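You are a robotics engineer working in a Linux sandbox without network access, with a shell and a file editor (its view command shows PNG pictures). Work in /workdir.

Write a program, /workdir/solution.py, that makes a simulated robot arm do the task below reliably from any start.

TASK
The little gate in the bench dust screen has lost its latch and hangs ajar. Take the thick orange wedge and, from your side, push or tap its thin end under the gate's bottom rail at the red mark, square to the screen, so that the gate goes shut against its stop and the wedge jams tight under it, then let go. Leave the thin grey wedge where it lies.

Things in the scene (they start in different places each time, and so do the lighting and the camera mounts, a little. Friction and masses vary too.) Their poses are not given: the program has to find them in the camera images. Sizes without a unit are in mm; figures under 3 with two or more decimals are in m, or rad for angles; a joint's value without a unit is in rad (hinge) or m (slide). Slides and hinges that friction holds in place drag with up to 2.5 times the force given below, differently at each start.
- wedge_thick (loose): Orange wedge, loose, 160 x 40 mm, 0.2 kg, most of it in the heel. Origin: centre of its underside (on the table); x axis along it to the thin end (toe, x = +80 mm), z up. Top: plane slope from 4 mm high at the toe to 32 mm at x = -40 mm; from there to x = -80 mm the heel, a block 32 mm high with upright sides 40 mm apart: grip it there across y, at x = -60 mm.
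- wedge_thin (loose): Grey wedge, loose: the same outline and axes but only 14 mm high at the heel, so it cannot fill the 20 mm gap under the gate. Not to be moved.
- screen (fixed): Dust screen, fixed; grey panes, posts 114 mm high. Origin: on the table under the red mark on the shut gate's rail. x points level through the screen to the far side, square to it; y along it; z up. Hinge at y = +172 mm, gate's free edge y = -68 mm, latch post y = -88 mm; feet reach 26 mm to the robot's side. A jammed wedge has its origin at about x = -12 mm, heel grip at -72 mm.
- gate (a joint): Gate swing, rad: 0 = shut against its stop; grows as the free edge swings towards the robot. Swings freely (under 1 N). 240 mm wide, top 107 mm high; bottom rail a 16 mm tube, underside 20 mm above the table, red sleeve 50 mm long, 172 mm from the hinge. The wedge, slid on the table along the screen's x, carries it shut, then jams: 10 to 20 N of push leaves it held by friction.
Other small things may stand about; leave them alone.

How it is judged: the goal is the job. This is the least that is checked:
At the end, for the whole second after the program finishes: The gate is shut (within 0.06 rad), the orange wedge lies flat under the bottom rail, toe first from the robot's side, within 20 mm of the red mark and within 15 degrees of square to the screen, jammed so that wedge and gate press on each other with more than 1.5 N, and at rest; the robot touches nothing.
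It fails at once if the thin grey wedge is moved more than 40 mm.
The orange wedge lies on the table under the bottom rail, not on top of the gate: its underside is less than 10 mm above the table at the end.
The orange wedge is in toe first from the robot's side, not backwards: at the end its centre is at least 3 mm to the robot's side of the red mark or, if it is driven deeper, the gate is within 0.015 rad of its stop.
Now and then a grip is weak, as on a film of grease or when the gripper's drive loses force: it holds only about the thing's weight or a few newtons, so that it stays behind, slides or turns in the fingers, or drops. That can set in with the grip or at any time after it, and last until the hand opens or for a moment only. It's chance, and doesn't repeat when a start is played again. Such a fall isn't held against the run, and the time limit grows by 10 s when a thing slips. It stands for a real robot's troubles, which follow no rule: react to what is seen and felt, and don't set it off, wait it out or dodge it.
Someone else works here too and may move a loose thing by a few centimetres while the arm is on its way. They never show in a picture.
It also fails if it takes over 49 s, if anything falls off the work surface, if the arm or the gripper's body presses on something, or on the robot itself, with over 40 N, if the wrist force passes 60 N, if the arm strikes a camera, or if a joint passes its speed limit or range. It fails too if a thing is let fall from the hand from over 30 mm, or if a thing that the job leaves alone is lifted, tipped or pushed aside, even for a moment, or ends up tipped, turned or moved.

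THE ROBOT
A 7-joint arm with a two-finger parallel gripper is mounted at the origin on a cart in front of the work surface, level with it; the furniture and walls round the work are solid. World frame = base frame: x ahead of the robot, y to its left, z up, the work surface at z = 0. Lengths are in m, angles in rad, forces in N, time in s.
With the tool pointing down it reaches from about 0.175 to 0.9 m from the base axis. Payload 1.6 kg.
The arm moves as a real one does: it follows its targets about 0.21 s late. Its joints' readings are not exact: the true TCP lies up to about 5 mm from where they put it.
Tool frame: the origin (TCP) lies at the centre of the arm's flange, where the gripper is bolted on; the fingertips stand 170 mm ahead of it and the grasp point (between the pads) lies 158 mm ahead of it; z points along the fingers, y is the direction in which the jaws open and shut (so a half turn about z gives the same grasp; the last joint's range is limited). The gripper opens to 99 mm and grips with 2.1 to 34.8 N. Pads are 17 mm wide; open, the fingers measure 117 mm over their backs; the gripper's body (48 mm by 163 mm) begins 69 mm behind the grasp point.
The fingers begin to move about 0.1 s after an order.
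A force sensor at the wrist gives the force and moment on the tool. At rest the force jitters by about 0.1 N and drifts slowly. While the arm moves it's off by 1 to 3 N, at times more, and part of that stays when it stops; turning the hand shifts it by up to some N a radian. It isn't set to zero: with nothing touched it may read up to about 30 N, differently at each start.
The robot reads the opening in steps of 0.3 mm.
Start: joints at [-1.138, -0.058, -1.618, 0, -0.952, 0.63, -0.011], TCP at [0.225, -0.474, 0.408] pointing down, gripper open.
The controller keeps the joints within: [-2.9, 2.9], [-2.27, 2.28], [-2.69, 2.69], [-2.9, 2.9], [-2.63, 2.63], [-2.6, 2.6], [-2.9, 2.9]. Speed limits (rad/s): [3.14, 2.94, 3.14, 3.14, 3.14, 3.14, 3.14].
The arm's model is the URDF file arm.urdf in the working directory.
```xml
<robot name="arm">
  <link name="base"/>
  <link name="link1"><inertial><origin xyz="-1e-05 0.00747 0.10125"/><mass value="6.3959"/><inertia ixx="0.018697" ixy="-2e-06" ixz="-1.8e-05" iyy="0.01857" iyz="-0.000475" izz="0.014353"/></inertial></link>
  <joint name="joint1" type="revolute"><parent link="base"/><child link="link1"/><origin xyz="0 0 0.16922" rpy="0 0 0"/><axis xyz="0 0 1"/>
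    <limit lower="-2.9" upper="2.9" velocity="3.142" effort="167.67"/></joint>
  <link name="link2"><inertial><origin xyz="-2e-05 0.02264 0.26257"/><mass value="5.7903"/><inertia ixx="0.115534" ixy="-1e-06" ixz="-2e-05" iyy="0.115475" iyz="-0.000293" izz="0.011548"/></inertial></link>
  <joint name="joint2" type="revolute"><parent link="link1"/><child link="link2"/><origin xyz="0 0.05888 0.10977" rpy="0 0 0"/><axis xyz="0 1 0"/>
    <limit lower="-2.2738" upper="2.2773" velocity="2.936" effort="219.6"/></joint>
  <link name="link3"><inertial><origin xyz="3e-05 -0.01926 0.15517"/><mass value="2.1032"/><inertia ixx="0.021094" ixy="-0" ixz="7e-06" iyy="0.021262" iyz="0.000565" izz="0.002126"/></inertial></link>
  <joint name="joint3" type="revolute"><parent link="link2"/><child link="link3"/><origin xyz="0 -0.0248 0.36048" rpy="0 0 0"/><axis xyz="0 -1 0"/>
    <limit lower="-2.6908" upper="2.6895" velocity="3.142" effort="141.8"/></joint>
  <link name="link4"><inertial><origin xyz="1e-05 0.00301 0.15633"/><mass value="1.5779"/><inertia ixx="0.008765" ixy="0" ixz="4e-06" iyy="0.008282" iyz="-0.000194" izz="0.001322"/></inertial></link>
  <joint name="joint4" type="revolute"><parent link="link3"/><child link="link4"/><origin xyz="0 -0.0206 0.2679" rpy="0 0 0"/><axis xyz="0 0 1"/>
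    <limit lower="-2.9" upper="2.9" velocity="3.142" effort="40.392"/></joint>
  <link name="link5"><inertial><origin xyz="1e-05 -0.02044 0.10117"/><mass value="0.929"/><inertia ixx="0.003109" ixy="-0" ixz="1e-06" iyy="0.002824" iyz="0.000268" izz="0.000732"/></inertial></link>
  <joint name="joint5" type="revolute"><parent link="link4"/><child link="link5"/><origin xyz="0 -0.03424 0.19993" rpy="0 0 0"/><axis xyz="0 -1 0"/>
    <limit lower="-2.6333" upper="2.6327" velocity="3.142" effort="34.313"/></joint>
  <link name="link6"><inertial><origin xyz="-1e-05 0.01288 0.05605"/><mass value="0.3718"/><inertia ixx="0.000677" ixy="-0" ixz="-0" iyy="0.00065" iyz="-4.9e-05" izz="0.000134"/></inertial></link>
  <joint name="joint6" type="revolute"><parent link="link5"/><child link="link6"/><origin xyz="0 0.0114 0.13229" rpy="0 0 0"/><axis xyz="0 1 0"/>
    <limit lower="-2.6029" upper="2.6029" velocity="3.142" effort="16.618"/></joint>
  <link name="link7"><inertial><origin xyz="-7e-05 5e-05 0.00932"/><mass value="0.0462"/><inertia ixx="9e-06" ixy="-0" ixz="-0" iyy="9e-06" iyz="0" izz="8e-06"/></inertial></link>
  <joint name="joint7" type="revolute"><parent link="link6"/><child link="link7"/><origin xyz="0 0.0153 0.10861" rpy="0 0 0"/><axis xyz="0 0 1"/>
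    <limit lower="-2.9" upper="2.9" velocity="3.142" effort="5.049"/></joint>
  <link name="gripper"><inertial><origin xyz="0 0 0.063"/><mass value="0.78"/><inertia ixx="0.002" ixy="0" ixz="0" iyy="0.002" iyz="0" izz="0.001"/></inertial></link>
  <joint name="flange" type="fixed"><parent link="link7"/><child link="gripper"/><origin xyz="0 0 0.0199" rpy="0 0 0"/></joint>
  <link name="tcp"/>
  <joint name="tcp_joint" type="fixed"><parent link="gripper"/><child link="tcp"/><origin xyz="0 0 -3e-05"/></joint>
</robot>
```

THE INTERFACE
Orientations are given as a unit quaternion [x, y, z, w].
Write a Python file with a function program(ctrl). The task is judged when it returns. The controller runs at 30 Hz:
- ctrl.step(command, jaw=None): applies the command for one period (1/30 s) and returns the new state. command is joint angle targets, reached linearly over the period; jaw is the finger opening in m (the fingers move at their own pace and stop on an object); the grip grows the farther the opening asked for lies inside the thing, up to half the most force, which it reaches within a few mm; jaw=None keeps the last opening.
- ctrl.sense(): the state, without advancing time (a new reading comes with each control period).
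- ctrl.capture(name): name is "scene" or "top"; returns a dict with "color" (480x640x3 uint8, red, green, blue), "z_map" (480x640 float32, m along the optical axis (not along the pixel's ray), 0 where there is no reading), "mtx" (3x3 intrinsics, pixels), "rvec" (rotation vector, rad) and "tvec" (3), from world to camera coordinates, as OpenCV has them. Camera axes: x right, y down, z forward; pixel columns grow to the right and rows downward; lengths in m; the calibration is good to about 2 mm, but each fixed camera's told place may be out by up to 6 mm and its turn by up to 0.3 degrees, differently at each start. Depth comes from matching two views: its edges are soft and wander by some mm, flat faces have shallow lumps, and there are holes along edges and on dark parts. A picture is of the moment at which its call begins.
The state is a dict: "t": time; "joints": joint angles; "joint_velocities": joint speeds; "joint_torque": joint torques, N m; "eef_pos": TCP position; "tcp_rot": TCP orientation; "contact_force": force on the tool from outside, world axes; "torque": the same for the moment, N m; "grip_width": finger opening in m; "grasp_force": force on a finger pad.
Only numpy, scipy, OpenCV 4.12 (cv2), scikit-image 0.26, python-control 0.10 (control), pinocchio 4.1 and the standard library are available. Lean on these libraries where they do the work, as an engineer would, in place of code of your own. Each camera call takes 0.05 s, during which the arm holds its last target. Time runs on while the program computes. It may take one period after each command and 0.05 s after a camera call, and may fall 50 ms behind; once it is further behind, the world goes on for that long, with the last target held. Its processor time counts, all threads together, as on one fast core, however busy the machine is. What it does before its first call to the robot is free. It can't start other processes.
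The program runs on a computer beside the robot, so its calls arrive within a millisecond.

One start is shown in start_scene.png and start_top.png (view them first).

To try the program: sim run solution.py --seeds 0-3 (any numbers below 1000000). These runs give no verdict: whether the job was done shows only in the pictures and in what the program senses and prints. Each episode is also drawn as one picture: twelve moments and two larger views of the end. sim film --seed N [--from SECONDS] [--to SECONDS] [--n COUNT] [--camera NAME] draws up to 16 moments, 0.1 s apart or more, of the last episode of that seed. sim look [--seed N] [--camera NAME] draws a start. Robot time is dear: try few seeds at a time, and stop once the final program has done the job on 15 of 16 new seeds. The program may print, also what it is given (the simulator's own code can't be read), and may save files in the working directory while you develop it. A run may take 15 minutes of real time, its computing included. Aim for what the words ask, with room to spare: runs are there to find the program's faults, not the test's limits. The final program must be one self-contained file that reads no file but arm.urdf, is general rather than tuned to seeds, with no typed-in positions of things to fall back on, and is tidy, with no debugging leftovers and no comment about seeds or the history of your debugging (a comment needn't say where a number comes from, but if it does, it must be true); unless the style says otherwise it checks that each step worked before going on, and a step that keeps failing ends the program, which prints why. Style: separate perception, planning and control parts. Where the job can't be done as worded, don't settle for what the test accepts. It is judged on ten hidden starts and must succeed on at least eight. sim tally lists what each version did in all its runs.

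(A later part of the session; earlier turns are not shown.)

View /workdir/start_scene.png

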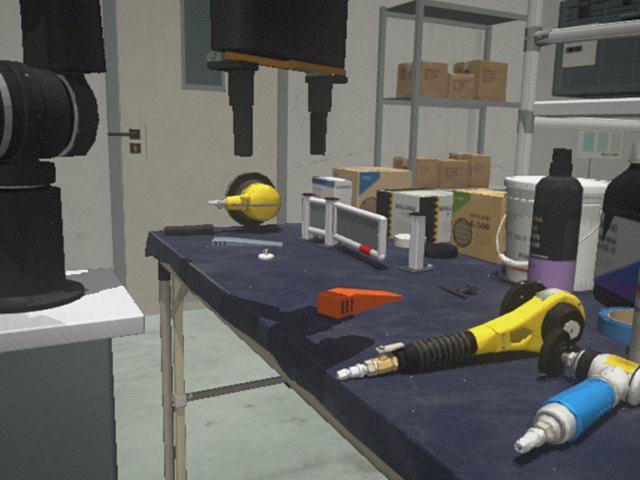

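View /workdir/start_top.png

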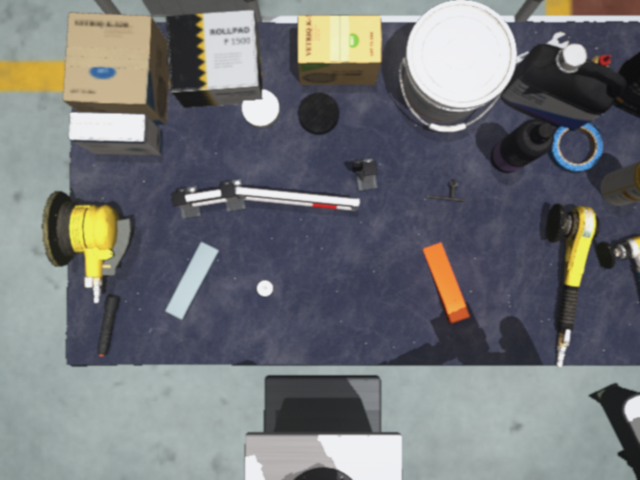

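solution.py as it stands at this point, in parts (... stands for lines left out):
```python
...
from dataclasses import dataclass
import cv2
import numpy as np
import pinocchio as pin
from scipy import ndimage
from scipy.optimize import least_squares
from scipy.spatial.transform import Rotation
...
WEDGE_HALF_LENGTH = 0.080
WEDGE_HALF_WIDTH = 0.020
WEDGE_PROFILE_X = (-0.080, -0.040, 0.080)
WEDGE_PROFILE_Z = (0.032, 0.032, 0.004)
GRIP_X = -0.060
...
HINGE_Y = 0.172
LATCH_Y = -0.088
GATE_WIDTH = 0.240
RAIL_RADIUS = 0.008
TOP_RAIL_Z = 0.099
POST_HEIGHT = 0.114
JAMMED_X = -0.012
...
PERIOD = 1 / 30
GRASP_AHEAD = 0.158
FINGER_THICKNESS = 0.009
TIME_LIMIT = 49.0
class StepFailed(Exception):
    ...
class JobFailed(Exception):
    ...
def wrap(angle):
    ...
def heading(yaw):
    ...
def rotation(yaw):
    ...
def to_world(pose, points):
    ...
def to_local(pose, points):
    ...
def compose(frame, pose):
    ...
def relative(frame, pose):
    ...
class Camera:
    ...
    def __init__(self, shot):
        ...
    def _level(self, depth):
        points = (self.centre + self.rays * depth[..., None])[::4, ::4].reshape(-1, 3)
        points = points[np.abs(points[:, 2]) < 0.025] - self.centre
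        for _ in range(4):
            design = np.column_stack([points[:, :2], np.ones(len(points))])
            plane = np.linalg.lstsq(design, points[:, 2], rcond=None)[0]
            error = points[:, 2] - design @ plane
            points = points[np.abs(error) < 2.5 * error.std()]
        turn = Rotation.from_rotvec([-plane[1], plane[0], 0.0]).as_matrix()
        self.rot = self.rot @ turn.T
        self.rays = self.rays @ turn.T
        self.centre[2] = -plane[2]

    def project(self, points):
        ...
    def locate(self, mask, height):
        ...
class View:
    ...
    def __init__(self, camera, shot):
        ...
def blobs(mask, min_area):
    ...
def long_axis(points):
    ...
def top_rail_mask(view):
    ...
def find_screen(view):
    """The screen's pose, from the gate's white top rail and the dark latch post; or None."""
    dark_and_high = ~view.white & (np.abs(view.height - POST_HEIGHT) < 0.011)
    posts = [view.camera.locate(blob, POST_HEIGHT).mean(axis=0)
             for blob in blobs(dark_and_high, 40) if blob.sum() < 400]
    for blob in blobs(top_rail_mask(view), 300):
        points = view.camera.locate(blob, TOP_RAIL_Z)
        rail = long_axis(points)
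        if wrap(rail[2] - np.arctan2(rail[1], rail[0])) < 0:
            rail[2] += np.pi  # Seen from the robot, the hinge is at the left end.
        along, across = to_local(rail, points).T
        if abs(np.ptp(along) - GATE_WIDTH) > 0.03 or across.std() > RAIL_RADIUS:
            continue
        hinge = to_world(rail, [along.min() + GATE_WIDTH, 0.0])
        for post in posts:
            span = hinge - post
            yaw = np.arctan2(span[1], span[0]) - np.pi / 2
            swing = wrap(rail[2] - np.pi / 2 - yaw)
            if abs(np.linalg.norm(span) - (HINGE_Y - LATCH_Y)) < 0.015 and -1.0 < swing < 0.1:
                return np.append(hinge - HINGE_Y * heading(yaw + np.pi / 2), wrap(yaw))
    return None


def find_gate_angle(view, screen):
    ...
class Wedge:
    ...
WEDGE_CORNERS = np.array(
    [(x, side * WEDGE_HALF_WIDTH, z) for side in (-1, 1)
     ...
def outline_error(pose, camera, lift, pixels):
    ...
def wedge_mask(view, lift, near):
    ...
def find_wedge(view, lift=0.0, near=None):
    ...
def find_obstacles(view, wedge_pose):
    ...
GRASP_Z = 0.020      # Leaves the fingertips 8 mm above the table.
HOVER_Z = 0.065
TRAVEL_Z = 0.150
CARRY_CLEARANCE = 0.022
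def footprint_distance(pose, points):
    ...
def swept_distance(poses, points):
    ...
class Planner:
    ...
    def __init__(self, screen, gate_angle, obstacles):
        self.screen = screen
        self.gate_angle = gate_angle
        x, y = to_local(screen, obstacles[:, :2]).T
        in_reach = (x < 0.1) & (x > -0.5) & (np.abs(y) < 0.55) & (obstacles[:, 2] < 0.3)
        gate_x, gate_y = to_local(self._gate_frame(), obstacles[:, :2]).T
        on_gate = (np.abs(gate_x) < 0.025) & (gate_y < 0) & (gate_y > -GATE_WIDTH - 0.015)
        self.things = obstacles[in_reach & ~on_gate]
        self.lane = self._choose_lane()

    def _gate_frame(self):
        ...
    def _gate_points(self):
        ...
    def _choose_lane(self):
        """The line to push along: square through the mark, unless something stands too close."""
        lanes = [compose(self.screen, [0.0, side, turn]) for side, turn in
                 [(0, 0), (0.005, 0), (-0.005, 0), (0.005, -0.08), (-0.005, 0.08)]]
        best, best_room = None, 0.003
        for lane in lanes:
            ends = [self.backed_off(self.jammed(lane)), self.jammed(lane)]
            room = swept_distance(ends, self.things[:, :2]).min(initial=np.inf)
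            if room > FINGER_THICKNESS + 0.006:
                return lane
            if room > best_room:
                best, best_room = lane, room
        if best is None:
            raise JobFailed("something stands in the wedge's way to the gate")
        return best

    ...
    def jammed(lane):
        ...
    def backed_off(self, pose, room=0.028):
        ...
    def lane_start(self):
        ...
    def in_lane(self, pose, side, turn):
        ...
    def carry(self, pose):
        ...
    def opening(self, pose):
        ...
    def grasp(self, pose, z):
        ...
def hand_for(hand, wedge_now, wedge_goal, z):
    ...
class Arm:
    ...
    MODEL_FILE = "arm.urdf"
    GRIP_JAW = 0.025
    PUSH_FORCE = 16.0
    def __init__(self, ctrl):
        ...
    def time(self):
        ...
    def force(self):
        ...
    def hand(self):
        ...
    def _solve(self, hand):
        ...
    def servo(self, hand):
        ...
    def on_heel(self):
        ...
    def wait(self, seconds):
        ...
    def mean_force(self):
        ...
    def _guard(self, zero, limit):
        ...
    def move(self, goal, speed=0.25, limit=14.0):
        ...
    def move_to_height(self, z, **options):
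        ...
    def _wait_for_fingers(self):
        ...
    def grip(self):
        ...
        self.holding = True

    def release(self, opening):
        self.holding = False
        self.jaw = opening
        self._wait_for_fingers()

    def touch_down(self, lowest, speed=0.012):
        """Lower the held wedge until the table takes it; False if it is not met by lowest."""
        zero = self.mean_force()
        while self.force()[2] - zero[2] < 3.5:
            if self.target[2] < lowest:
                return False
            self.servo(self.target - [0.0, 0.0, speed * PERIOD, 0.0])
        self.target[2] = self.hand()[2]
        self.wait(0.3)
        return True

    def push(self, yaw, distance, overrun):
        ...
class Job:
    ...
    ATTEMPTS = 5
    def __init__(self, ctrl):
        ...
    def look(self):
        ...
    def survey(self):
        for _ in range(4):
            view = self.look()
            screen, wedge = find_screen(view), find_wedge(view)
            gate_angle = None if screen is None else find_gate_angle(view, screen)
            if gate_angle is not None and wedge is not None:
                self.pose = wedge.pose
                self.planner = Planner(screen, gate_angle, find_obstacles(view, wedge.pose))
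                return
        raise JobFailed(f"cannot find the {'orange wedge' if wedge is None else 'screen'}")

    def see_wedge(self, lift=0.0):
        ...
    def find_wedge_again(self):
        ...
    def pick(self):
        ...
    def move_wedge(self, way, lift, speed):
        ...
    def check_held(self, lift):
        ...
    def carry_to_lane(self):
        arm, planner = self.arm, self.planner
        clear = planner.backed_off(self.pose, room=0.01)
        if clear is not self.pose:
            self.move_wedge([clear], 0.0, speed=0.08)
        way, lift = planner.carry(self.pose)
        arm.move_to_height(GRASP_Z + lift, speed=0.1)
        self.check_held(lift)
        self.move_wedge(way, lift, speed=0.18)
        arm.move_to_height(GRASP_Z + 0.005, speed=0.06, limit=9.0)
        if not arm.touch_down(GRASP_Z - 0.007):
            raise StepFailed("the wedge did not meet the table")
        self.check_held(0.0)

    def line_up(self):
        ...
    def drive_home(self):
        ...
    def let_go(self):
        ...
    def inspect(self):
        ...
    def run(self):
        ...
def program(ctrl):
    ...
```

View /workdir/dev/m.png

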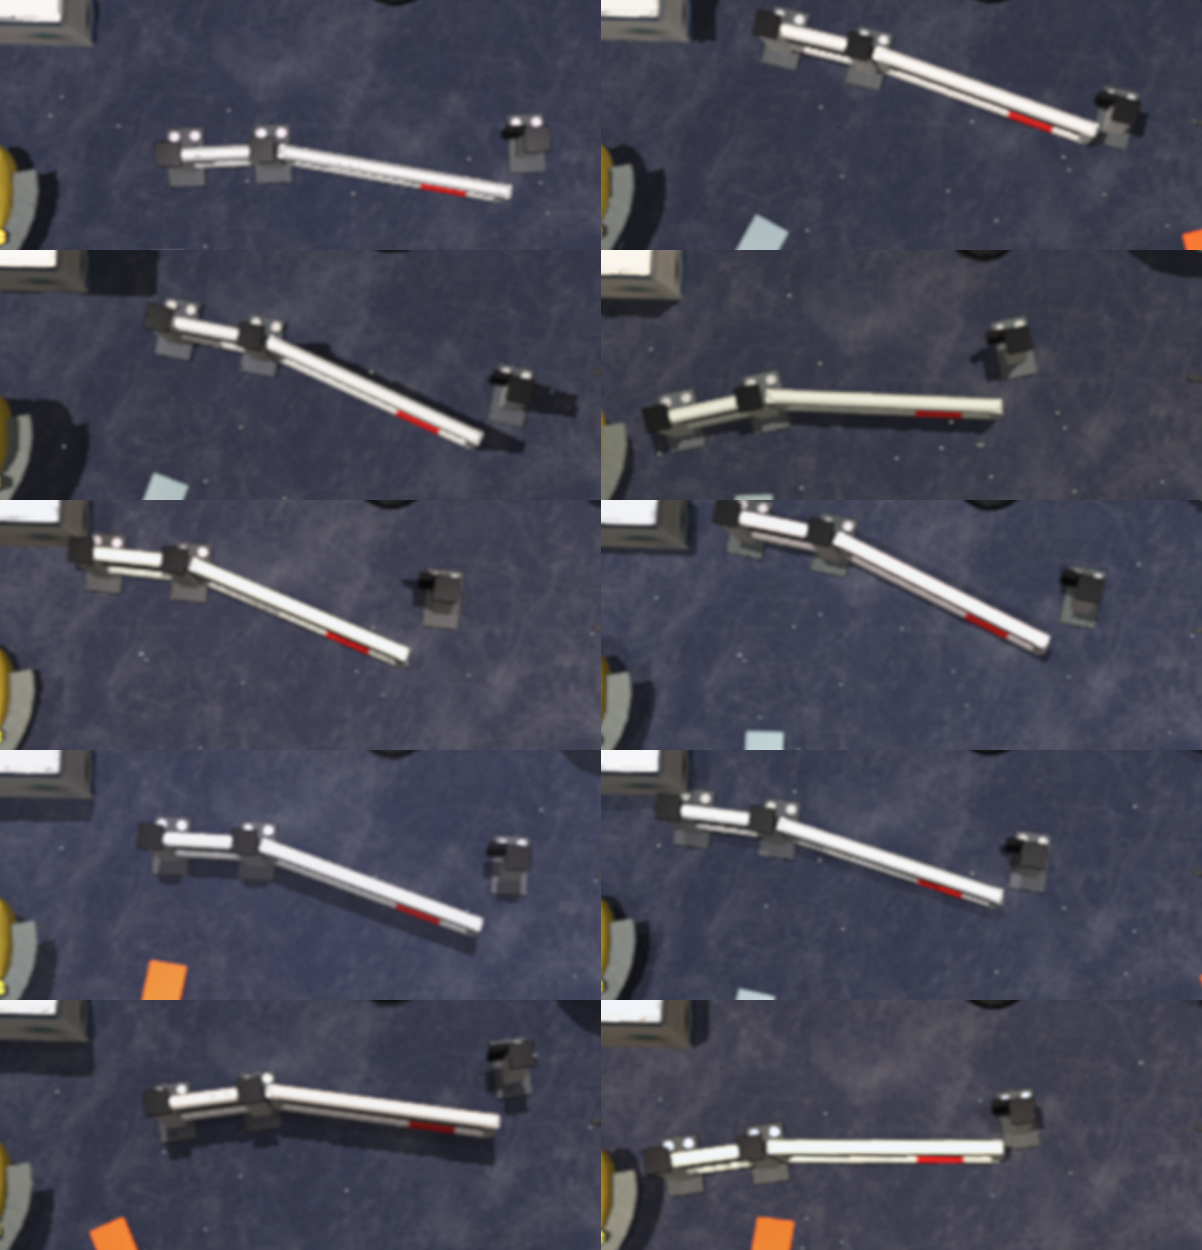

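```bash
cd /workdir; python3 - <<'E'
s=open('solution.py').read()
s=s.replace("""        hinge = to_world(rail, [along.min() + GATE_WIDTH, 0.0])
""","""        # Depth rounds off the rail's free end, so that is taken from the colour alone.
        around = cv2.dilate(blob.astype(np.uint8), np.ones((15, 15))) > 0
        along, across = to_local(rail, view.camera.locate(view.white & around, TOP_RAIL_Z)).T
        hinge = to_world(rail, [along[np.abs(across) < 0.005].min() + GATE_WIDTH, 0.0])
""")
s=s.replace("on_gate = (np.abs(gate_x) < 0.025) & (gate_y < 0) & (gate_y > -GATE_WIDTH - 0.015)",
"on_gate = (gate_x > -0.03) & (gate_x < 0.05) & (gate_y < 0) & (gate_y > -GATE_WIDTH - 0.015)")
s=s.replace("""        for _ in range(4):
            view = self.look()
            screen, wedge = find_screen(view), find_wedge(view)
            gate_angle = None if screen is None else find_gate_angle(view, screen)
            if gate_angle is not None and wedge is not None:
                self.pose = wedge.pose
                self.planner = Planner(screen, gate_angle, find_obstacles(view, wedge.pose))
                return
        raise JobFailed(f"cannot find the {'orange wedge' if wedge is None else 'screen'}")
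""","""        \"\"\"Find everything while the arm is out of the view. Several pictures steady the depth.\"\"\"
        views = [self.look() for _ in range(5)]
        screens = [screen for screen in map(find_screen, views) if screen is not None]
        if not screens:
            raise JobFailed("cannot find the screen")
        screen = np.median(screens, axis=0)
        gate_angle = find_gate_angle(views[-1], screen)
        if gate_angle is None:
            raise JobFailed("cannot find the gate")
        views[-1].height = np.median([view.height for view in views], axis=0)
        self.planner = Planner(screen, gate_angle, find_obstacles(views[-1], self.see_wedge()))
""")
open('solution.py','w').write(s)
E
python3 dev/off.py
```

View /workdir/dev/m.png

```text
g00.pkl [ 0.6069 -0.0427  0.0418] 0.213 [ 0.4514 -0.285  -0.3321] -0.0023 red [-0.006  -0.1738] lane [0. 0. 0.] [ 0.4471 -0.0494  0.0418] 1 0.027 0.09 [ 4. 10.  8. 20.  3.]
g00.pkl [ 0.6063 -0.043   0.0324] 0.212 [ 0.4514 -0.285  -0.3323] -0.0023 red [-0.0055 -0.1733] lane [0. 0. 0.] [ 0.4464 -0.0482  0.0324] 1 0.027 0.09 [ 3.  7.  7. 18.  3.]
g01.pkl [ 0.659  -0.0374 -0.2432] 0.109 [ 0.4434 -0.2379  0.2292] -0.002 red [-0.0039 -0.174 ] lane [0. 0. 0.] [ 0.5231 -0.0037 -0.2432] 1 0.027 0.09 [ 2.  7.  7. 19.  3.]
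g01.pkl [ 0.6564 -0.0372 -0.2551] 0.089 [ 0.4434 -0.2379  0.2287] -0.0018 red [-0.0049 -0.1736] lane [0. 0. 0.] [ 0.5248 -0.0029 -0.2551] 1 0.027 0.09 [ 2.  8.  7. 19.  3.]
g02.pkl [ 0.6249 -0.0336 -0.1968] 0.234 [ 0.4291 -0.2552 -0.4404] -0.0022 red [-0.0052 -0.1743] lane [0. 0. 0.] [ 0.464  -0.0015 -0.1968] 2 0.027 0.09 [ 3. 11.  8. 19.  7.]
g02.pkl [ 0.6241 -0.0334 -0.1999] 0.23 [ 0.429  -0.2551 -0.4403] -0.0017 red [-0.0051 -0.1743] lane [0. 0. 0.] [ 0.4634 -0.0008 -0.1999] 2 0.027 0.09 [ 3.  9.  7. 19.  6.]
g03.pkl [0.6433 0.0674 0.2155] 0.261 [ 0.4392 -0.2869 -0.0757] -0.0015 red [-0.0053 -0.1744] lane [0. 0. 0.] [0.4753 0.0306 0.2155] 1 0.027 0.09 [ 2. 10.  8. 20.  4.]
g03.pkl [0.6448 0.0678 0.2257] 0.27 [ 0.4392 -0.2869 -0.0753] -0.0012 red [-0.0052 -0.1744] lane [0. 0. 0.] [0.4771 0.0293 0.2257] 1 0.027 0.09 [ 2.  9.  9. 19.  4.]
g04.pkl [ 0.6707  0.0424 -0.1113] 0.3 [ 0.4177  0.2561 -0.463 ] -0.0029 red [-0.0045 -0.1741] lane [0. 0. 0.] [ 0.4918  0.0624 -0.1113] 1 0.027 0.09 [ 2.  8.  7. 19.  3.]
g04.pkl [ 0.6711  0.0425 -0.1071] 0.298 [ 0.4177  0.2561 -0.4635] -0.0025 red [-0.0053 -0.174 ] lane [0. 0. 0.] [ 0.4922  0.0617 -0.1071] 1 0.027 0.09 [ 2.  8.  8. 19.  3.]
g05.pkl [ 0.683  -0.0018 -0.203 ] 0.26 [ 0.454  -0.2599 -0.3222] -0.0033 red [-0.0053 -0.1728] lane [-0.    -0.005  0.08 ] [ 0.5073  0.0149 -0.123 ] 1 0.027 0.09 [ 3.  9.  7. 31.  4.]
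g05.pkl [ 0.6816 -0.0014 -0.2099] 0.252 [ 0.4541 -0.2599 -0.3216] -0.0024 red [-0.0052 -0.1728] lane [-0.    -0.005  0.   ] [ 0.5163  0.0287 -0.2099] 1 0.027 0.09 [ 2.  9.  8. 30.  4.]
g06.pkl [ 0.6429 -0.0249 -0.0629] 0.291 [ 0.4594  0.2711 -0.1753] -0.0011 red [-0.0051 -0.1732] lane [0. 0. 0.] [ 0.4673 -0.0138 -0.0629] 1 0.027 0.09 [ 2.  8.  7. 18.  3.]
g06.pkl [ 0.6421 -0.0253 -0.0765] 0.281 [ 0.4594  0.2711 -0.1753] -0.0009 red [-0.0059 -0.1733] lane [0. 0. 0.] [ 0.4666 -0.0118 -0.0765] 1 0.027 0.09 [ 2.  8.  7. 18.  3.]
g07.pkl [ 0.6495  0.0546 -0.1265] 0.196 [ 0.4499 -0.2662  0.3351] -0.0011 red [-0.0046 -0.1738] lane [0. 0. 0.] [ 0.4947  0.0743 -0.1265] 1 0.027 0.09 [ 3. 10.  8. 18.  3.]
g07.pkl [ 0.6483  0.0547 -0.1334] 0.18 [ 0.4499 -0.2662  0.335 ] -0.002 red [-0.0062 -0.1736] lane [0. 0. 0.] [ 0.4977  0.0749 -0.1334] 1 0.027 0.09 [ 3. 10.  8. 19.  3.]
g08.pkl [ 0.6788 -0.0319  0.1232] 0.243 [0.4555 0.288  0.4076] -0.0014 red [-0.0048 -0.1738] lane [0. 0. 0.] [ 0.5121 -0.0525  0.1232] 1 0.047 0.09 [ 2.  7.  7. 18.  4.]
g08.pkl [ 0.6809 -0.0322  0.1292] 0.258 [0.4556 0.288  0.4071] -0.0026 red [-0.0045 -0.1736] lane [0. 0. 0.] [ 0.5143 -0.0538  0.1292] 1 0.047 0.09 [ 2.  8.  7. 18.  4.]
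g09.pkl [0.6263 0.0678 0.1161] 0.126 [ 0.4584  0.255  -0.1381] -0.0006 red [-0.0051 -0.1725] lane [0. 0. 0.] [0.4833 0.0511 0.1161] 1 0.027 0.09 [ 2.  9.  6. 18.  2.]
g09.pkl [0.627  0.0677 0.1134] 0.13 [ 0.4584  0.255  -0.1379] -0.0014 red [-0.0052 -0.1726] lane [0. 0. 0.] [0.4839 0.0514 0.1134] 1 0.027 0.09 [ 2.  9.  7. 18.  2.]
```

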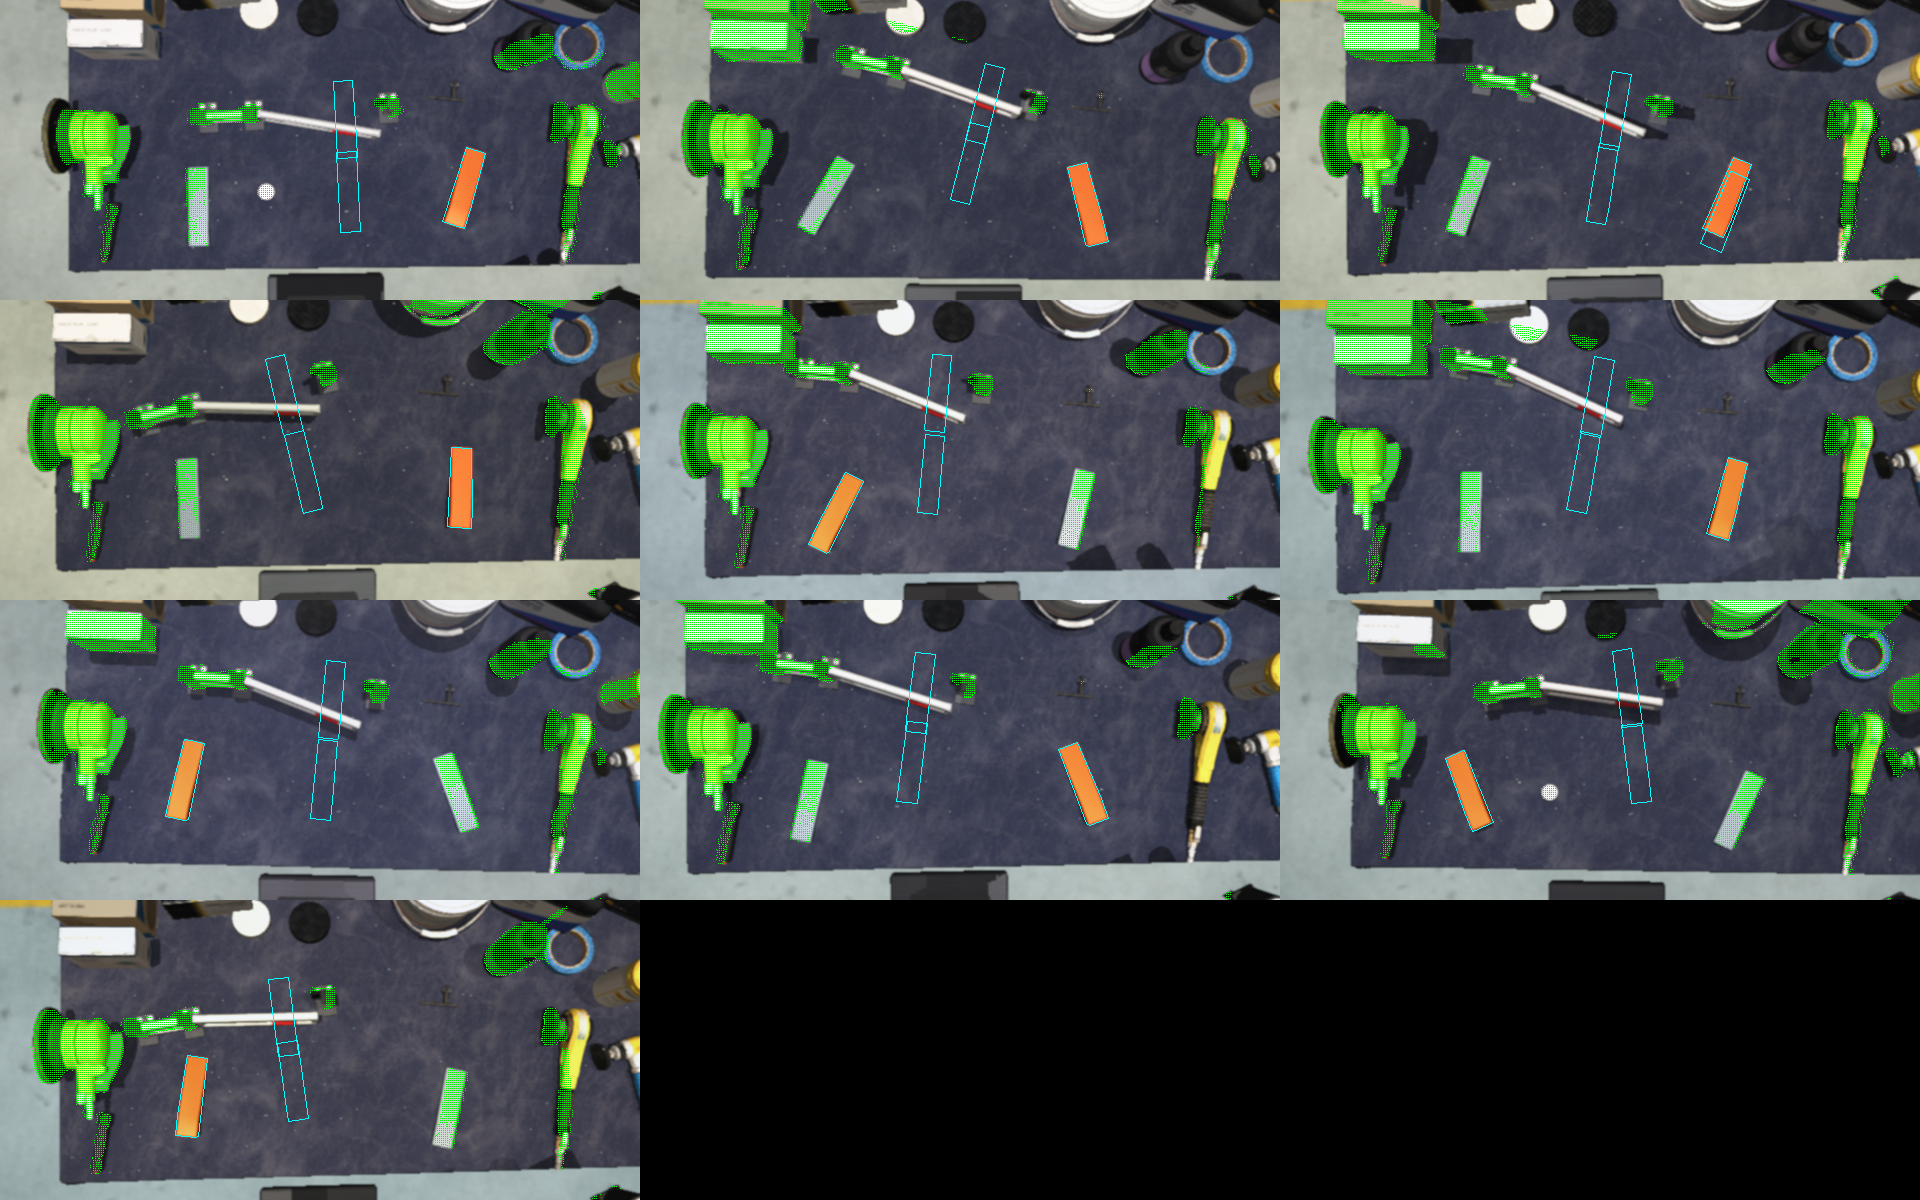

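```bash
cd /workdir; python3 - <<'E'
s=open('solution.py').read()
s=s.replace("""        best, best_room = None, 0.003
""","""        best, best_room = None, 0.0
        # Before the gate the fingers need room too; beyond it there is only the toe.
        wanted = np.where(to_local(self.screen, self.things[:, :2])[:, 0] < 0, 0.02, 0.005)
""")
s=s.replace("""            room = swept_distance(ends, self.things[:, :2]).min(initial=np.inf)
            if room > FINGER_THICKNESS + 0.006:
""","""            room = (swept_distance(ends, self.things[:, :2]) / wanted).min(initial=np.inf)
            if room >= 1.0:
""")
open('solution.py','w').write(s)
E
cat > dev/hook.py <<'E'

# ---- dev hooks
import pickle as _pk
_prog=program
class _C:
    def __init__(s,c): s.c=c; s.log=[]; s.shots=[]; s.tag=''
    def sense(s): return s.c.sense()
    def capture(s,n):
        r=s.c.capture(n); s.shots.append((s.c.sense()['t'],r)); return r
    def step(s,q,j=None):
        r=s.c.step(q,j); s.log.append((s.tag,np.array(q),j,r,_A[0].target.copy())); return r
_A=[None]
def program(ctrl):
    np.set_printoptions(precision=4,suppress=True,linewidth=170)
    c=_C(ctrl)
    oi=Arm.__init__
    def ini(self,ct): oi(self,ct); _A[0]=self
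    Arm.__init__=ini
    def wrapm(cls,n):
        f=getattr(cls,n)
        def g(self,*a,**k):
            old=c.tag; c.tag=n
            try: return f(self,*a,**k)
            finally:
                c.tag=old
                if VERB: print('%.2f end %s'%(ctrl.sense()['t'],n),_A[0].hand(),'w %.4f g %.1f'%(_A[0].state['grip_width'],_A[0].state['grasp_force']))
        setattr(cls,n,g)
    for n in('grip','release','touch_down','push'): wrapm(Arm,n)
    of=find_wedge
    def fw(v,lift=0.0,near=None):
        r=of(v,lift,near)
        if VERB: print('%.2f   see'%ctrl.sense()['t'],r and (r.pose,round(r.rise,4)),round(lift,3), r and relative(r.pose,_A[0].hand()[[0,1,3]]))
        return r
    globals()['find_wedge']=fw
    import os
    try:
        _prog(c)
        if 'extra' in globals(): extra(c,_A[0])
    finally:
        key='%04d'%int(abs(c.shots[0][1]['tvec'][0])*1e6%1e4)
        print('log',key)
        _pk.dump({'log':c.log,'shots':c.shots},open('/workdir/data/r%s.pkl'%key,'wb'))
E
cat > dev/mk.sh <<'E'
cd /workdir; (cat solution.py; echo "VERB=$1"; cat dev/hook.py $2) > dev/t.py
E
sh dev/mk.sh 1; sim run dev/t.py --seeds 0-1; ls pics run
```

```text
seed 0: ran (19.56 s, 0.09 s of it while the program computed)
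  peaks (forces smoothed over 0.04 s; joint_speed as a share of its limit): {'wrist_N': 14.66, 'joint_speed': 0.4}
  printed:
    0.44   see (array([ 0.4435, -0.2379,  0.2292]), -0.0018) 0.0 [-0.266  -0.1801 -1.3562]
    2.36   see (array([ 0.4429, -0.238 ,  0.2297]), -0.0027) 0.0 [-0.06   -0.0006 -0.0036]
    3.34   see (array([ 0.4429, -0.238 ,  0.2298]), -0.0028) 0.0 [-0.0594 -0.0003  0.0003]
    4.53   see (array([ 0.4429, -0.2381,  0.2314]), -0.0021) 0.0 [-0.0598  0.0001 -0.0017]
    4.96 end grip [ 0.3844 -0.2517  0.0201  0.23  ] w 0.0399 g 17.4
    5.01   see (array([ 0.4434, -0.2395,  0.2419]), -0.0014) 0.0 [-0.0602  0.0023 -0.0119]
    5.69   see (array([ 0.444 , -0.2404,  0.2297]), np.float64(-0.002)) 0.027 [-0.0603  0.0023  0.0001]
    7.67   see (array([ 0.5281, -0.0021, -0.2548]), np.float64(-0.0012)) 0.027 [-0.0629 -0.0001  0.0025]
    9.34 end touch_down [ 0.4676  0.0143  0.0197 -0.2519] w 0.0399 g 17.4
    9.39   see (array([ 0.5285, -0.0009, -0.2561]), -0.0014) 0.0 [-0.0627 -0.0007  0.0041]
    15.96 end push [ 0.5936 -0.0184  0.0201 -0.2521] w 0.0399 g 17.4
    16.43 end release [ 0.5963 -0.0188  0.0223 -0.2525] w 0.0651 g 0.0
    18.21   see (array([ 0.6489, -0.0325, -0.2509]), -0.0008) 0.0 [-0.1553  0.0001 -0.0013]
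    done: pushed with 14.3 N; gate at -0.014 rad, wedge at x -9.1 mm, y 2.4 mm, 0.1 degrees
    log 9104
seed 1: ran (19.49 s, 0.16 s of it while the program computed)
  peaks (forces smoothed over 0.04 s; joint_speed as a share of its limit): {'wrist_N': 21.17, 'joint_speed': 0.29}
  printed:
    0.43   see (array([ 0.4391, -0.2869, -0.076 ]), -0.0019) 0.0 [-0.1991 -0.2026 -1.051 ]
    2.05   see (array([ 0.4391, -0.2869, -0.0756]), -0.0017) 0.0 [-0.0605 -0.0009 -0.0039]
    3.03   see (array([ 0.4394, -0.2869, -0.0759]), -0.0017) 0.0 [-0.0597 -0.0004  0.0002]
    4.22   see (array([ 0.4392, -0.2868, -0.0772]), -0.0019) 0.0 [-0.0598 -0.0001  0.0012]
    4.65 end grip [ 0.3796 -0.2823  0.0202 -0.0759] w 0.0399 g 17.4
    4.70   see (array([ 0.4394, -0.2877, -0.0525]), -0.0015) 0.0 [-0.0601  0.0023 -0.0234]
    5.38   see (array([ 0.4399, -0.2881, -0.0544]), np.float64(-0.0028)) 0.027 [-0.0603  0.0022 -0.0214]
    7.37   see (array([0.477 , 0.0316, 0.2067]), np.float64(-0.0011)) 0.027 [-0.0618 -0.0017 -0.0053]
    9.03 end touch_down [0.4173 0.0184 0.0203 0.2027] w 0.0399 g 17.4
    9.08   see (array([0.4776, 0.0327, 0.2069]), -0.0008) 0.0 [-0.062  -0.0016 -0.0042]
    15.82 end push [0.5703 0.0532 0.0199 0.202 ] w 0.0399 g 17.4
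    16.28 end release [0.5735 0.054  0.0216 0.2028] w 0.0651 g 0.0
    18.07   see (array([0.6304, 0.0676, 0.2022]), -0.0019) 0.0 [-0.159  -0.004   0.0003]
    done: pushed with 14.3 N; gate at 0.014 rad, wedge at x -13.8 mm, y 3.0 mm, -1.3 degrees
    log 3166
seed 0 drawn, picture: /workdir/pics/film_12_0.png
seed 1 drawn, picture: /workdir/pics/film_12_1.png
2 run
pics:
film_12_0.png
film_12_1.png
ls: cannot access 'run': No such file or directory
```

View /workdir/pics/film_12_1.png

```bash
cd /workdir; cat > dev/pl.py <<'E'
import pickle,sys,numpy as np
from scipy.spatial.transform import Rotation as R
np.set_printoptions(precision=1,suppress=True,linewidth=170,floatmode='fixed')
L=pickle.load(open('data/r%s.pkl'%sys.argv[1],'rb'))['log'];a,b,n=float(sys.argv[2]),float(sys.argv[3]),int(sys.argv[4])
L=[l for l in L if a<=l[3]['t']<=b];f0=L[0][3]['contact_force'];t0=L[0][3]['torque'];p0=L[0][4][:3];y=L[0][4][3];M=R.from_euler('z',y).as_matrix()
for tag,q,j,s,tg in L[::n]:
    p=s['eef_pos']+.158*R.from_quat(s['tcp_rot']).as_matrix()[:,2]
    print('%.2f %-10s'%(s['t'],tag),'tg',(tg[:3]-p0)@M*1e3,'p',(p-p0)@M*1e3,'F',(s['contact_force']-f0)@M,'T',(s['torque']-t0)@M*10,'%.1f %.1f'%(s['grip_width']*1e3,s['grasp_force']))
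E
python3 dev/pl.py 3166 8.0 17 3
```

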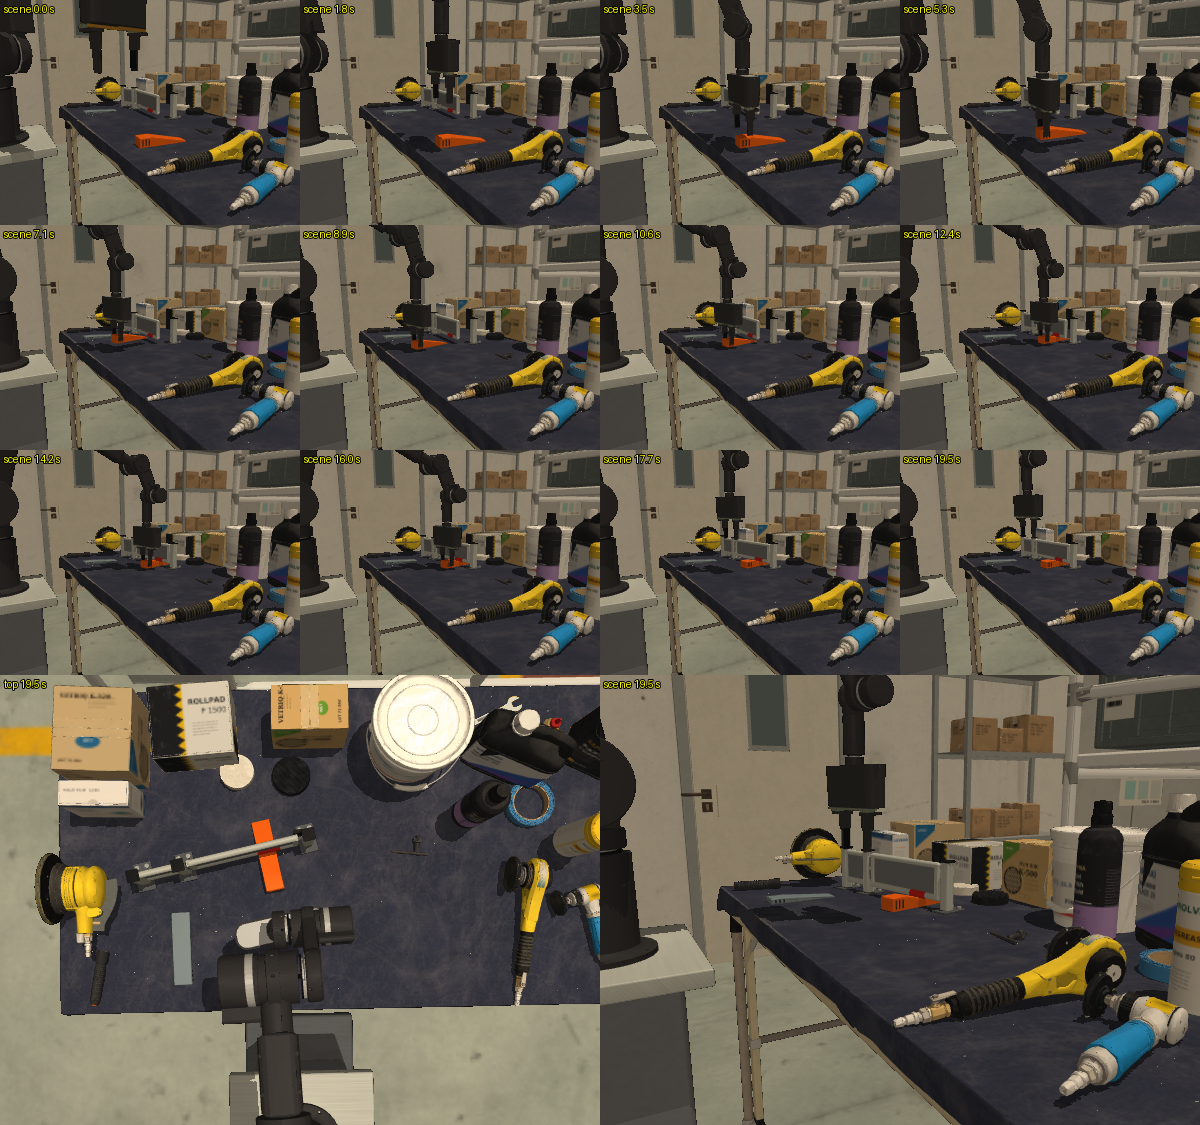

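```text
8.00            tg [0.0 0.0 0.0] p [-0.6  0.0  0.3] F [0.0 0.0 0.0] T [0.0 0.0 0.0] 39.9 17.4
8.10 touch_down tg [0.0 0.0 0.0] p [ 0.1 -0.1  0.4] F [-0.1 -0.0  0.0] T [-0.1  0.0  0.0] 39.9 17.4
8.20 touch_down tg [ 0.0  0.0 -0.8] p [ 0.1 -0.1  0.3] F [ 0.1  0.1 -0.2] T [ 0.0  0.0 -0.0] 39.9 17.4
8.30 touch_down tg [ 0.0  0.0 -2.0] p [ 0.2 -0.1  0.1] F [-0.2  0.1  0.1] T [ 0.0  0.1 -0.0] 39.9 17.4
8.40 touch_down tg [ 0.0  0.0 -3.2] p [ 0.4 -0.1 -0.6] F [ 0.1 -0.1  0.0] T [0.0 0.0 0.1] 39.9 17.4
8.50 touch_down tg [ 0.0  0.0 -4.4] p [ 0.3 -0.1 -1.8] F [ 0.1  0.0 -0.2] T [-0.0  0.1  0.0] 39.9 17.4
8.60 touch_down tg [ 0.0  0.0 -5.6] p [ 0.0 -0.0 -3.2] F [-0.2  0.5 -0.5] T [0.0 0.1 0.0] 39.9 17.4
8.70 touch_down tg [ 0.0  0.0 -6.8] p [-0.0 -0.1 -4.5] F [-0.2  0.0 -0.4] T [-0.1 -0.0  0.0] 39.9 17.4
8.80 touch_down tg [ 0.0  0.0 -4.8] p [-0.0 -0.1 -4.8] F [-3.6  0.7 14.2] T [ 1.2  6.1 -0.1] 39.9 17.4
8.90 touch_down tg [ 0.0  0.0 -4.8] p [ 0.0 -0.1 -4.7] F [-3.0  0.6 11.0] T [ 1.0  5.2 -0.0] 39.9 17.4
9.00 touch_down tg [ 0.0  0.0 -4.8] p [ 0.0 -0.0 -4.7] F [-2.5  0.4  6.5] T [0.8 4.4 0.1] 39.9 17.4
9.15 push       tg [ 0.0  0.0 -4.8] p [ 0.0 -0.0 -4.7] F [-1.9  0.4  5.8] T [0.7 3.7 0.0] 39.9 17.4
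9.25 push       tg [ 0.8  0.0 -4.8] p [ 0.0 -0.0 -4.7] F [-1.1  0.2  4.9] T [ 0.3  2.1 -0.0] 39.9 17.4
9.35 push       tg [ 4.2  0.1 -4.8] p [ 0.0 -0.0 -4.7] F [-2.9 -1.1  8.2] T [-1.8  4.9  0.0] 39.9 17.4
9.45 push       tg [10.0  0.2 -4.8] p [ 0.0 -0.0 -4.7] F [-6.8 -2.7 10.3] T [-5.0 11.3  0.1] 39.9 17.4
9.55 push       tg [17.8  0.4 -4.7] p [ 2.4  0.2 -4.7] F [-6.2  0.4  9.6] T [-0.4 10.1 -0.1] 39.9 17.4
9.65 push       tg [25.8  0.6 -4.7] p [ 9.5  0.3 -4.7] F [-4.6 -0.6  7.7] T [-0.2  8.1  0.0] 39.9 17.4
9.75 push       tg [33.8  0.7 -4.7] p [15.0  0.7 -4.7] F [-8.7 -0.1 13.6] T [-1.3 13.7 -0.2] 39.9 17.4
9.85 push       tg [34.7  0.7 -4.6] p [22.7  0.8 -4.7] F [-7.9 -0.3 14.0] T [-0.7 13.3 -0.1] 39.9 17.4
9.95 push       tg [35.7  0.8 -4.3] p [25.7  1.1 -4.9] F [-12.5  -0.4  19.0] T [-0.6 20.0 -0.0] 39.9 17.4
10.05 push       tg [36.1  0.8 -4.0] p [29.5  1.0 -4.8] F [-5.0  0.2  9.6] T [1.0 9.0 0.2] 39.9 17.4
10.15 push       tg [38.3  0.8 -4.0] p [33.6  0.9 -4.8] F [-2.0 -0.2  3.7] T [0.4 4.0 0.3] 39.9 17.4
10.25 push       tg [43.0  0.9 -4.1] p [36.2  0.9 -4.6] F [-0.1 -0.1 -0.2] T [-0.1  0.0 -0.0] 39.9 17.4
10.35 push       tg [50.2  1.1 -4.3] p [39.7  0.9 -4.2] F [-0.2 -0.4 -0.1] T [ 0.0  0.3 -0.0] 39.9 17.4
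10.45 push       tg [58.2  1.2 -4.5] p [45.0  1.0 -4.0] F [-0.2  0.1  0.5] T [-0.0  0.2 -0.0] 39.9 17.4
10.55 push       tg [66.2  1.4 -4.7] p [51.8  1.1 -4.2] F [-0.3 -0.6 -0.8] T [-0.1  0.0  0.0] 39.9 17.4
10.65 push       tg [74.2  1.6 -4.9] p [59.2  1.2 -4.7] F [-0.0 -0.1 -0.7] T [-0.1  0.0 -0.0] 39.9 17.4
10.75 push       tg [82.2  1.8 -5.1] p [65.9  1.6 -4.9] F [-3.9 -0.3  5.9] T [-0.0  7.2  0.4] 39.9 17.4
10.85 push       tg [90.2  1.9 -5.1] p [74.3  1.7 -4.9] F [-1.5  1.1  2.0] T [0.3 2.1 0.2] 39.9 17.4
10.95 push       tg [98.2  2.1 -5.2] p [82.7  1.8 -5.0] F [-2.2  0.3  4.8] T [0.3 5.2 0.3] 39.9 17.4
11.05 push       tg [106.2   2.3  -5.2] p [89.6  2.1 -5.0] F [-4.1  0.1  5.2] T [0.7 5.9 0.3] 39.9 17.4
11.15 push       tg [114.2   2.5  -5.2] p [98.9  2.1 -5.0] F [-2.4 -0.3  4.3] T [0.4 5.7 0.3] 39.9 17.4
11.25 push       tg [122.1   2.6  -5.2] p [105.7   2.4  -5.0] F [-3.7  0.1  6.0] T [0.7 7.2 0.3] 39.9 17.4
11.35 push       tg [126.7   2.7  -5.1] p [110.5   2.5  -5.0] F [-14.2  -1.1  17.4] T [-1.7 23.9 -1.2] 39.9 17.4
11.45 push       tg [127.0   2.7  -4.9] p [116.5   2.5  -5.1] F [-12.9  -2.1  16.5] T [-1.8 21.6 -1.4] 39.9 17.4
11.55 push       tg [127.3   2.7  -4.6] p [120.2   2.6  -5.1] F [-12.5  -1.9  15.8] T [-1.9 20.5 -1.4] 39.9 17.4
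11.65 push       tg [127.7   2.7  -4.5] p [123.2   2.5  -5.1] F [-7.7 -2.2  7.7] T [-1.4 12.4 -1.2] 39.9 17.4
11.75 push       tg [129.9   2.8  -4.5] p [124.7   2.4  -5.1] F [-6.7 -2.3  5.5] T [-2.2 11.4 -1.3] 39.9 17.4
11.85 push       tg [134.2   2.9  -4.5] p [126.4   2.4  -5.1] F [-5.6 -2.4  2.8] T [-2.4  8.6 -1.3] 39.9 17.4
11.95 push       tg [138.0   3.0  -4.6] p [129.5   2.4  -5.1] F [-4.7 -2.7  2.4] T [-2.8  8.4 -1.4] 39.9 17.4
12.05 push       tg [140.8   3.0  -4.6] p [132.6   2.5  -5.1] F [-6.0 -2.7  5.0] T [-2.6 10.9 -1.3] 39.9 17.4
12.15 push       tg [143.1   3.1  -4.6] p [135.6   2.5  -5.1] F [-6.8 -2.2  6.0] T [-2.3 11.8 -1.2] 39.9 17.4
12.25 push       tg [144.8   3.1  -4.6] p [138.4   2.6  -5.1] F [-7.1 -1.9  6.7] T [-2.3 12.1 -1.2] 39.9 17.4
12.35 push       tg [146.1   3.1  -4.6] p [140.5   2.7  -5.1] F [-6.8 -2.5  6.4] T [-2.2 11.9 -1.2] 39.9 17.4
12.45 push       tg [147.3   3.2  -4.6] p [142.3   2.7  -5.1] F [-7.0 -2.2  6.7] T [-2.1 11.8 -1.2] 39.9 17.4
12.55 push       tg [148.5   3.2  -4.6] p [143.8   2.7  -5.1] F [-6.6 -2.1  6.5] T [-2.0 11.5 -1.1] 39.9 17.4
12.65 push       tg [149.7   3.2  -4.6] p [145.1   2.8  -5.1] F [-6.6 -1.8  6.2] T [-2.0 11.4 -1.1] 39.9 17.4
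12.75 push       tg [150.9   3.2  -4.6] p [146.4   2.8  -5.1] F [-7.0 -2.1  6.0] T [-1.8 11.3 -1.1] 39.9 17.4
12.85 push       tg [152.1   3.3  -4.6] p [147.6   2.8  -5.1] F [-6.4 -1.8  5.7] T [-1.8 11.2 -0.9] 39.9 17.4
12.95 push       tg [153.3   3.3  -4.6] p [148.8   2.9  -5.2] F [-6.4 -1.7  5.9] T [-1.6 11.2 -0.9] 39.9 17.4
13.05 push       tg [154.5   3.3  -4.6] p [150.0   2.9  -5.2] F [-6.7 -1.7  5.8] T [-1.5 11.2 -0.8] 39.9 17.4
13.15 push       tg [155.7   3.3  -4.6] p [151.2   2.9  -5.1] F [-6.7 -1.5  5.8] T [-1.2 11.1 -0.6] 39.9 17.4
13.25 push       tg [156.9   3.4  -4.6] p [152.4   3.0  -5.1] F [-6.2 -1.3  5.8] T [-1.1 11.2 -0.5] 39.9 17.4
13.35 push       tg [158.1   3.4  -4.6] p [153.6   3.1  -5.2] F [-6.3 -1.4  5.7] T [-1.0 11.4 -0.3] 39.9 17.4
13.45 push       tg [159.3   3.4  -4.6] p [154.7   3.1  -5.2] F [-6.8 -1.6  6.0] T [-1.0 11.6 -0.2] 39.9 17.4
13.55 push       tg [160.5   3.4  -4.6] p [155.8   3.2  -5.2] F [-6.7 -1.1  6.1] T [-0.9 11.7 -0.1] 39.9 17.4
13.65 push       tg [161.7   3.5  -4.6] p [156.6   3.2  -5.1] F [-8.8 -2.4  7.7] T [-3.2 15.2 -0.1] 39.9 17.4
13.75 push       tg [162.2   3.5  -4.6] p [156.6   3.2  -5.2] F [-11.3  -2.1  10.3] T [-2.6 19.1  0.0] 39.9 17.4
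13.85 push       tg [162.5   3.5  -4.6] p [156.6   3.2  -5.2] F [-13.1  -2.2  11.6] T [-2.9 21.7 -0.0] 39.9 17.4
13.95 push       tg [162.8   3.5  -4.5] p [156.7   3.2  -5.2] F [-14.0  -2.2  12.3] T [-3.4 23.0 -0.5] 39.9 17.4
14.05 push       tg [163.0   3.5  -4.4] p [156.7   3.2  -5.2] F [-14.4  -2.3  12.3] T [-3.4 23.9 -0.4] 39.9 17.4
14.15 push       tg [163.2   3.5  -4.3] p [156.8   3.2  -5.2] F [-14.7  -2.3  12.0] T [-3.8 24.4 -0.7] 39.9 17.4
14.25 push       tg [163.4   3.5  -4.2] p [156.8   3.3  -5.2] F [-15.0  -2.3  12.0] T [-3.9 24.7 -0.7] 39.9 17.4
14.35 push       tg [163.6   3.5  -4.1] p [156.8   3.2  -5.2] F [-15.3  -2.4  11.7] T [-3.9 25.0 -0.7] 39.9 17.4
14.45 push       tg [163.7   3.5  -4.1] p [156.8   3.2  -5.2] F [-15.6  -2.2  11.3] T [-4.1 25.1 -1.0] 39.9 17.4
14.55 push       tg [163.9   3.5  -4.0] p [156.8   3.2  -5.2] F [-15.6  -2.2  11.1] T [-4.0 25.4 -1.0] 39.9 17.4
14.65 push       tg [164.0   3.5  -4.0] p [156.8   3.3  -5.2] F [-15.8  -2.5  11.1] T [-4.3 25.6 -1.1] 39.9 17.4
14.75 push       tg [164.1   3.5  -3.9] p [156.9   3.2  -5.2] F [-14.2  -2.1   9.5] T [-3.7 23.9 -0.3] 39.9 17.4
14.85 push       tg [164.3   3.5  -3.9] p [156.9   3.3  -5.2] F [-15.9  -2.4  10.8] T [-4.4 26.0 -0.5] 39.9 17.4
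14.95 push       tg [164.4   3.5  -3.9] p [156.9   3.3  -5.2] F [-16.0  -2.5  10.7] T [-4.4 26.3 -0.5] 39.9 17.4
15.05 push       tg [164.5   3.5  -3.8] p [156.9   3.2  -5.2] F [-16.3  -2.3  10.7] T [-4.5 26.6 -0.6] 39.9 17.4
15.15 push       tg [164.6   3.5  -3.8] p [156.9   3.3  -5.2] F [-16.5  -2.6  10.6] T [-4.4 26.8 -0.6] 39.9 17.4
15.25 push       tg [163.9   3.5  -3.8] p [156.9   3.2  -5.2] F [-16.5  -2.5  10.6] T [-4.5 26.9 -0.6] 39.9 17.4
15.35 push       tg [162.7   3.5  -3.8] p [156.9   3.2  -5.2] F [-15.9  -2.6   9.7] T [-4.6 26.0 -0.6] 39.9 17.4
15.45 push       tg [161.6   3.5  -3.8] p [156.9   3.2  -5.2] F [-14.3  -3.0   8.6] T [-4.9 23.1 -0.6] 39.9 17.4
15.55 push       tg [160.7   3.5  -3.8] p [156.9   3.3  -5.2] F [-11.8  -3.3   5.9] T [-5.3 19.1 -0.6] 39.9 17.4
15.65 push       tg [160.0   3.4  -3.8] p [156.9   3.3  -5.2] F [-10.0  -3.5   3.9] T [-5.5 16.3 -0.7] 39.9 17.4
15.75 push       tg [159.4   3.4  -3.8] p [156.9   3.3  -5.2] F [-8.5 -3.4  2.3] T [-5.7 13.7 -0.8] 39.9 17.4
15.85 release    tg [159.0   3.4  -3.8] p [156.9   3.3  -5.2] F [-7.1 -3.5  1.4] T [-5.7 11.8 -0.9] 39.9 17.4
15.95 release    tg [159.0   3.4  -3.8] p [158.6   3.3  -4.9] F [-0.3 -0.4  1.6] T [ 0.0 -0.0 -0.0] 43.0 0.0
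16.05 release    tg [159.0   3.4  -3.8] p [161.1   3.3  -4.0] F [-0.3 -0.1  1.4] T [ 0.0 -0.1  0.0] 60.5 0.0
16.15 release    tg [159.0   3.4  -3.8] p [161.1   3.4  -3.4] F [-0.1 -0.2  1.5] T [-0.1 -0.1  0.0] 64.5 0.0
16.25 release    tg [159.0   3.4  -3.8] p [160.5   3.4  -3.3] F [-0.2  0.0  1.4] T [-0.0 -0.1  0.0] 65.1 0.0
16.35            tg [159.0   3.4  -2.2] p [159.9   3.5  -3.5] F [-0.3 -0.1  1.4] T [-0.1 -0.1  0.0] 65.1 0.0
16.45            tg [159.0   3.4  11.4] p [159.1   3.6  -3.2] F [0.2 0.0 1.1] T [-0.1 -0.3 -0.0] 65.1 0.0
16.55            tg [159.0   3.4  30.8] p [157.2   3.9   1.4] F [-0.5 -0.1  0.1] T [-0.1 -0.0 -0.0] 65.1 0.0
16.65            tg [159.0   3.4  39.8] p [157.8   3.8  14.9] F [-0.4 -0.2  1.3] T [-0.0 -0.1  0.0] 65.1 0.0
16.75            tg [159.0   3.4  40.0] p [160.5   3.5  30.6] F [-0.3  0.4  2.5] T [-0.1 -0.3 -0.1] 65.1 0.0
16.85            tg [159.0   3.4  40.0] p [161.3   3.4  38.6] F [0.4 0.1 1.7] T [-0.0 -0.2 -0.1] 65.1 0.0
16.95            tg [159.0   3.4  40.0] p [159.8   3.6  39.5] F [-0.4 -0.0  1.6] T [-0.1 -0.1 -0.0] 65.1 0.0
```

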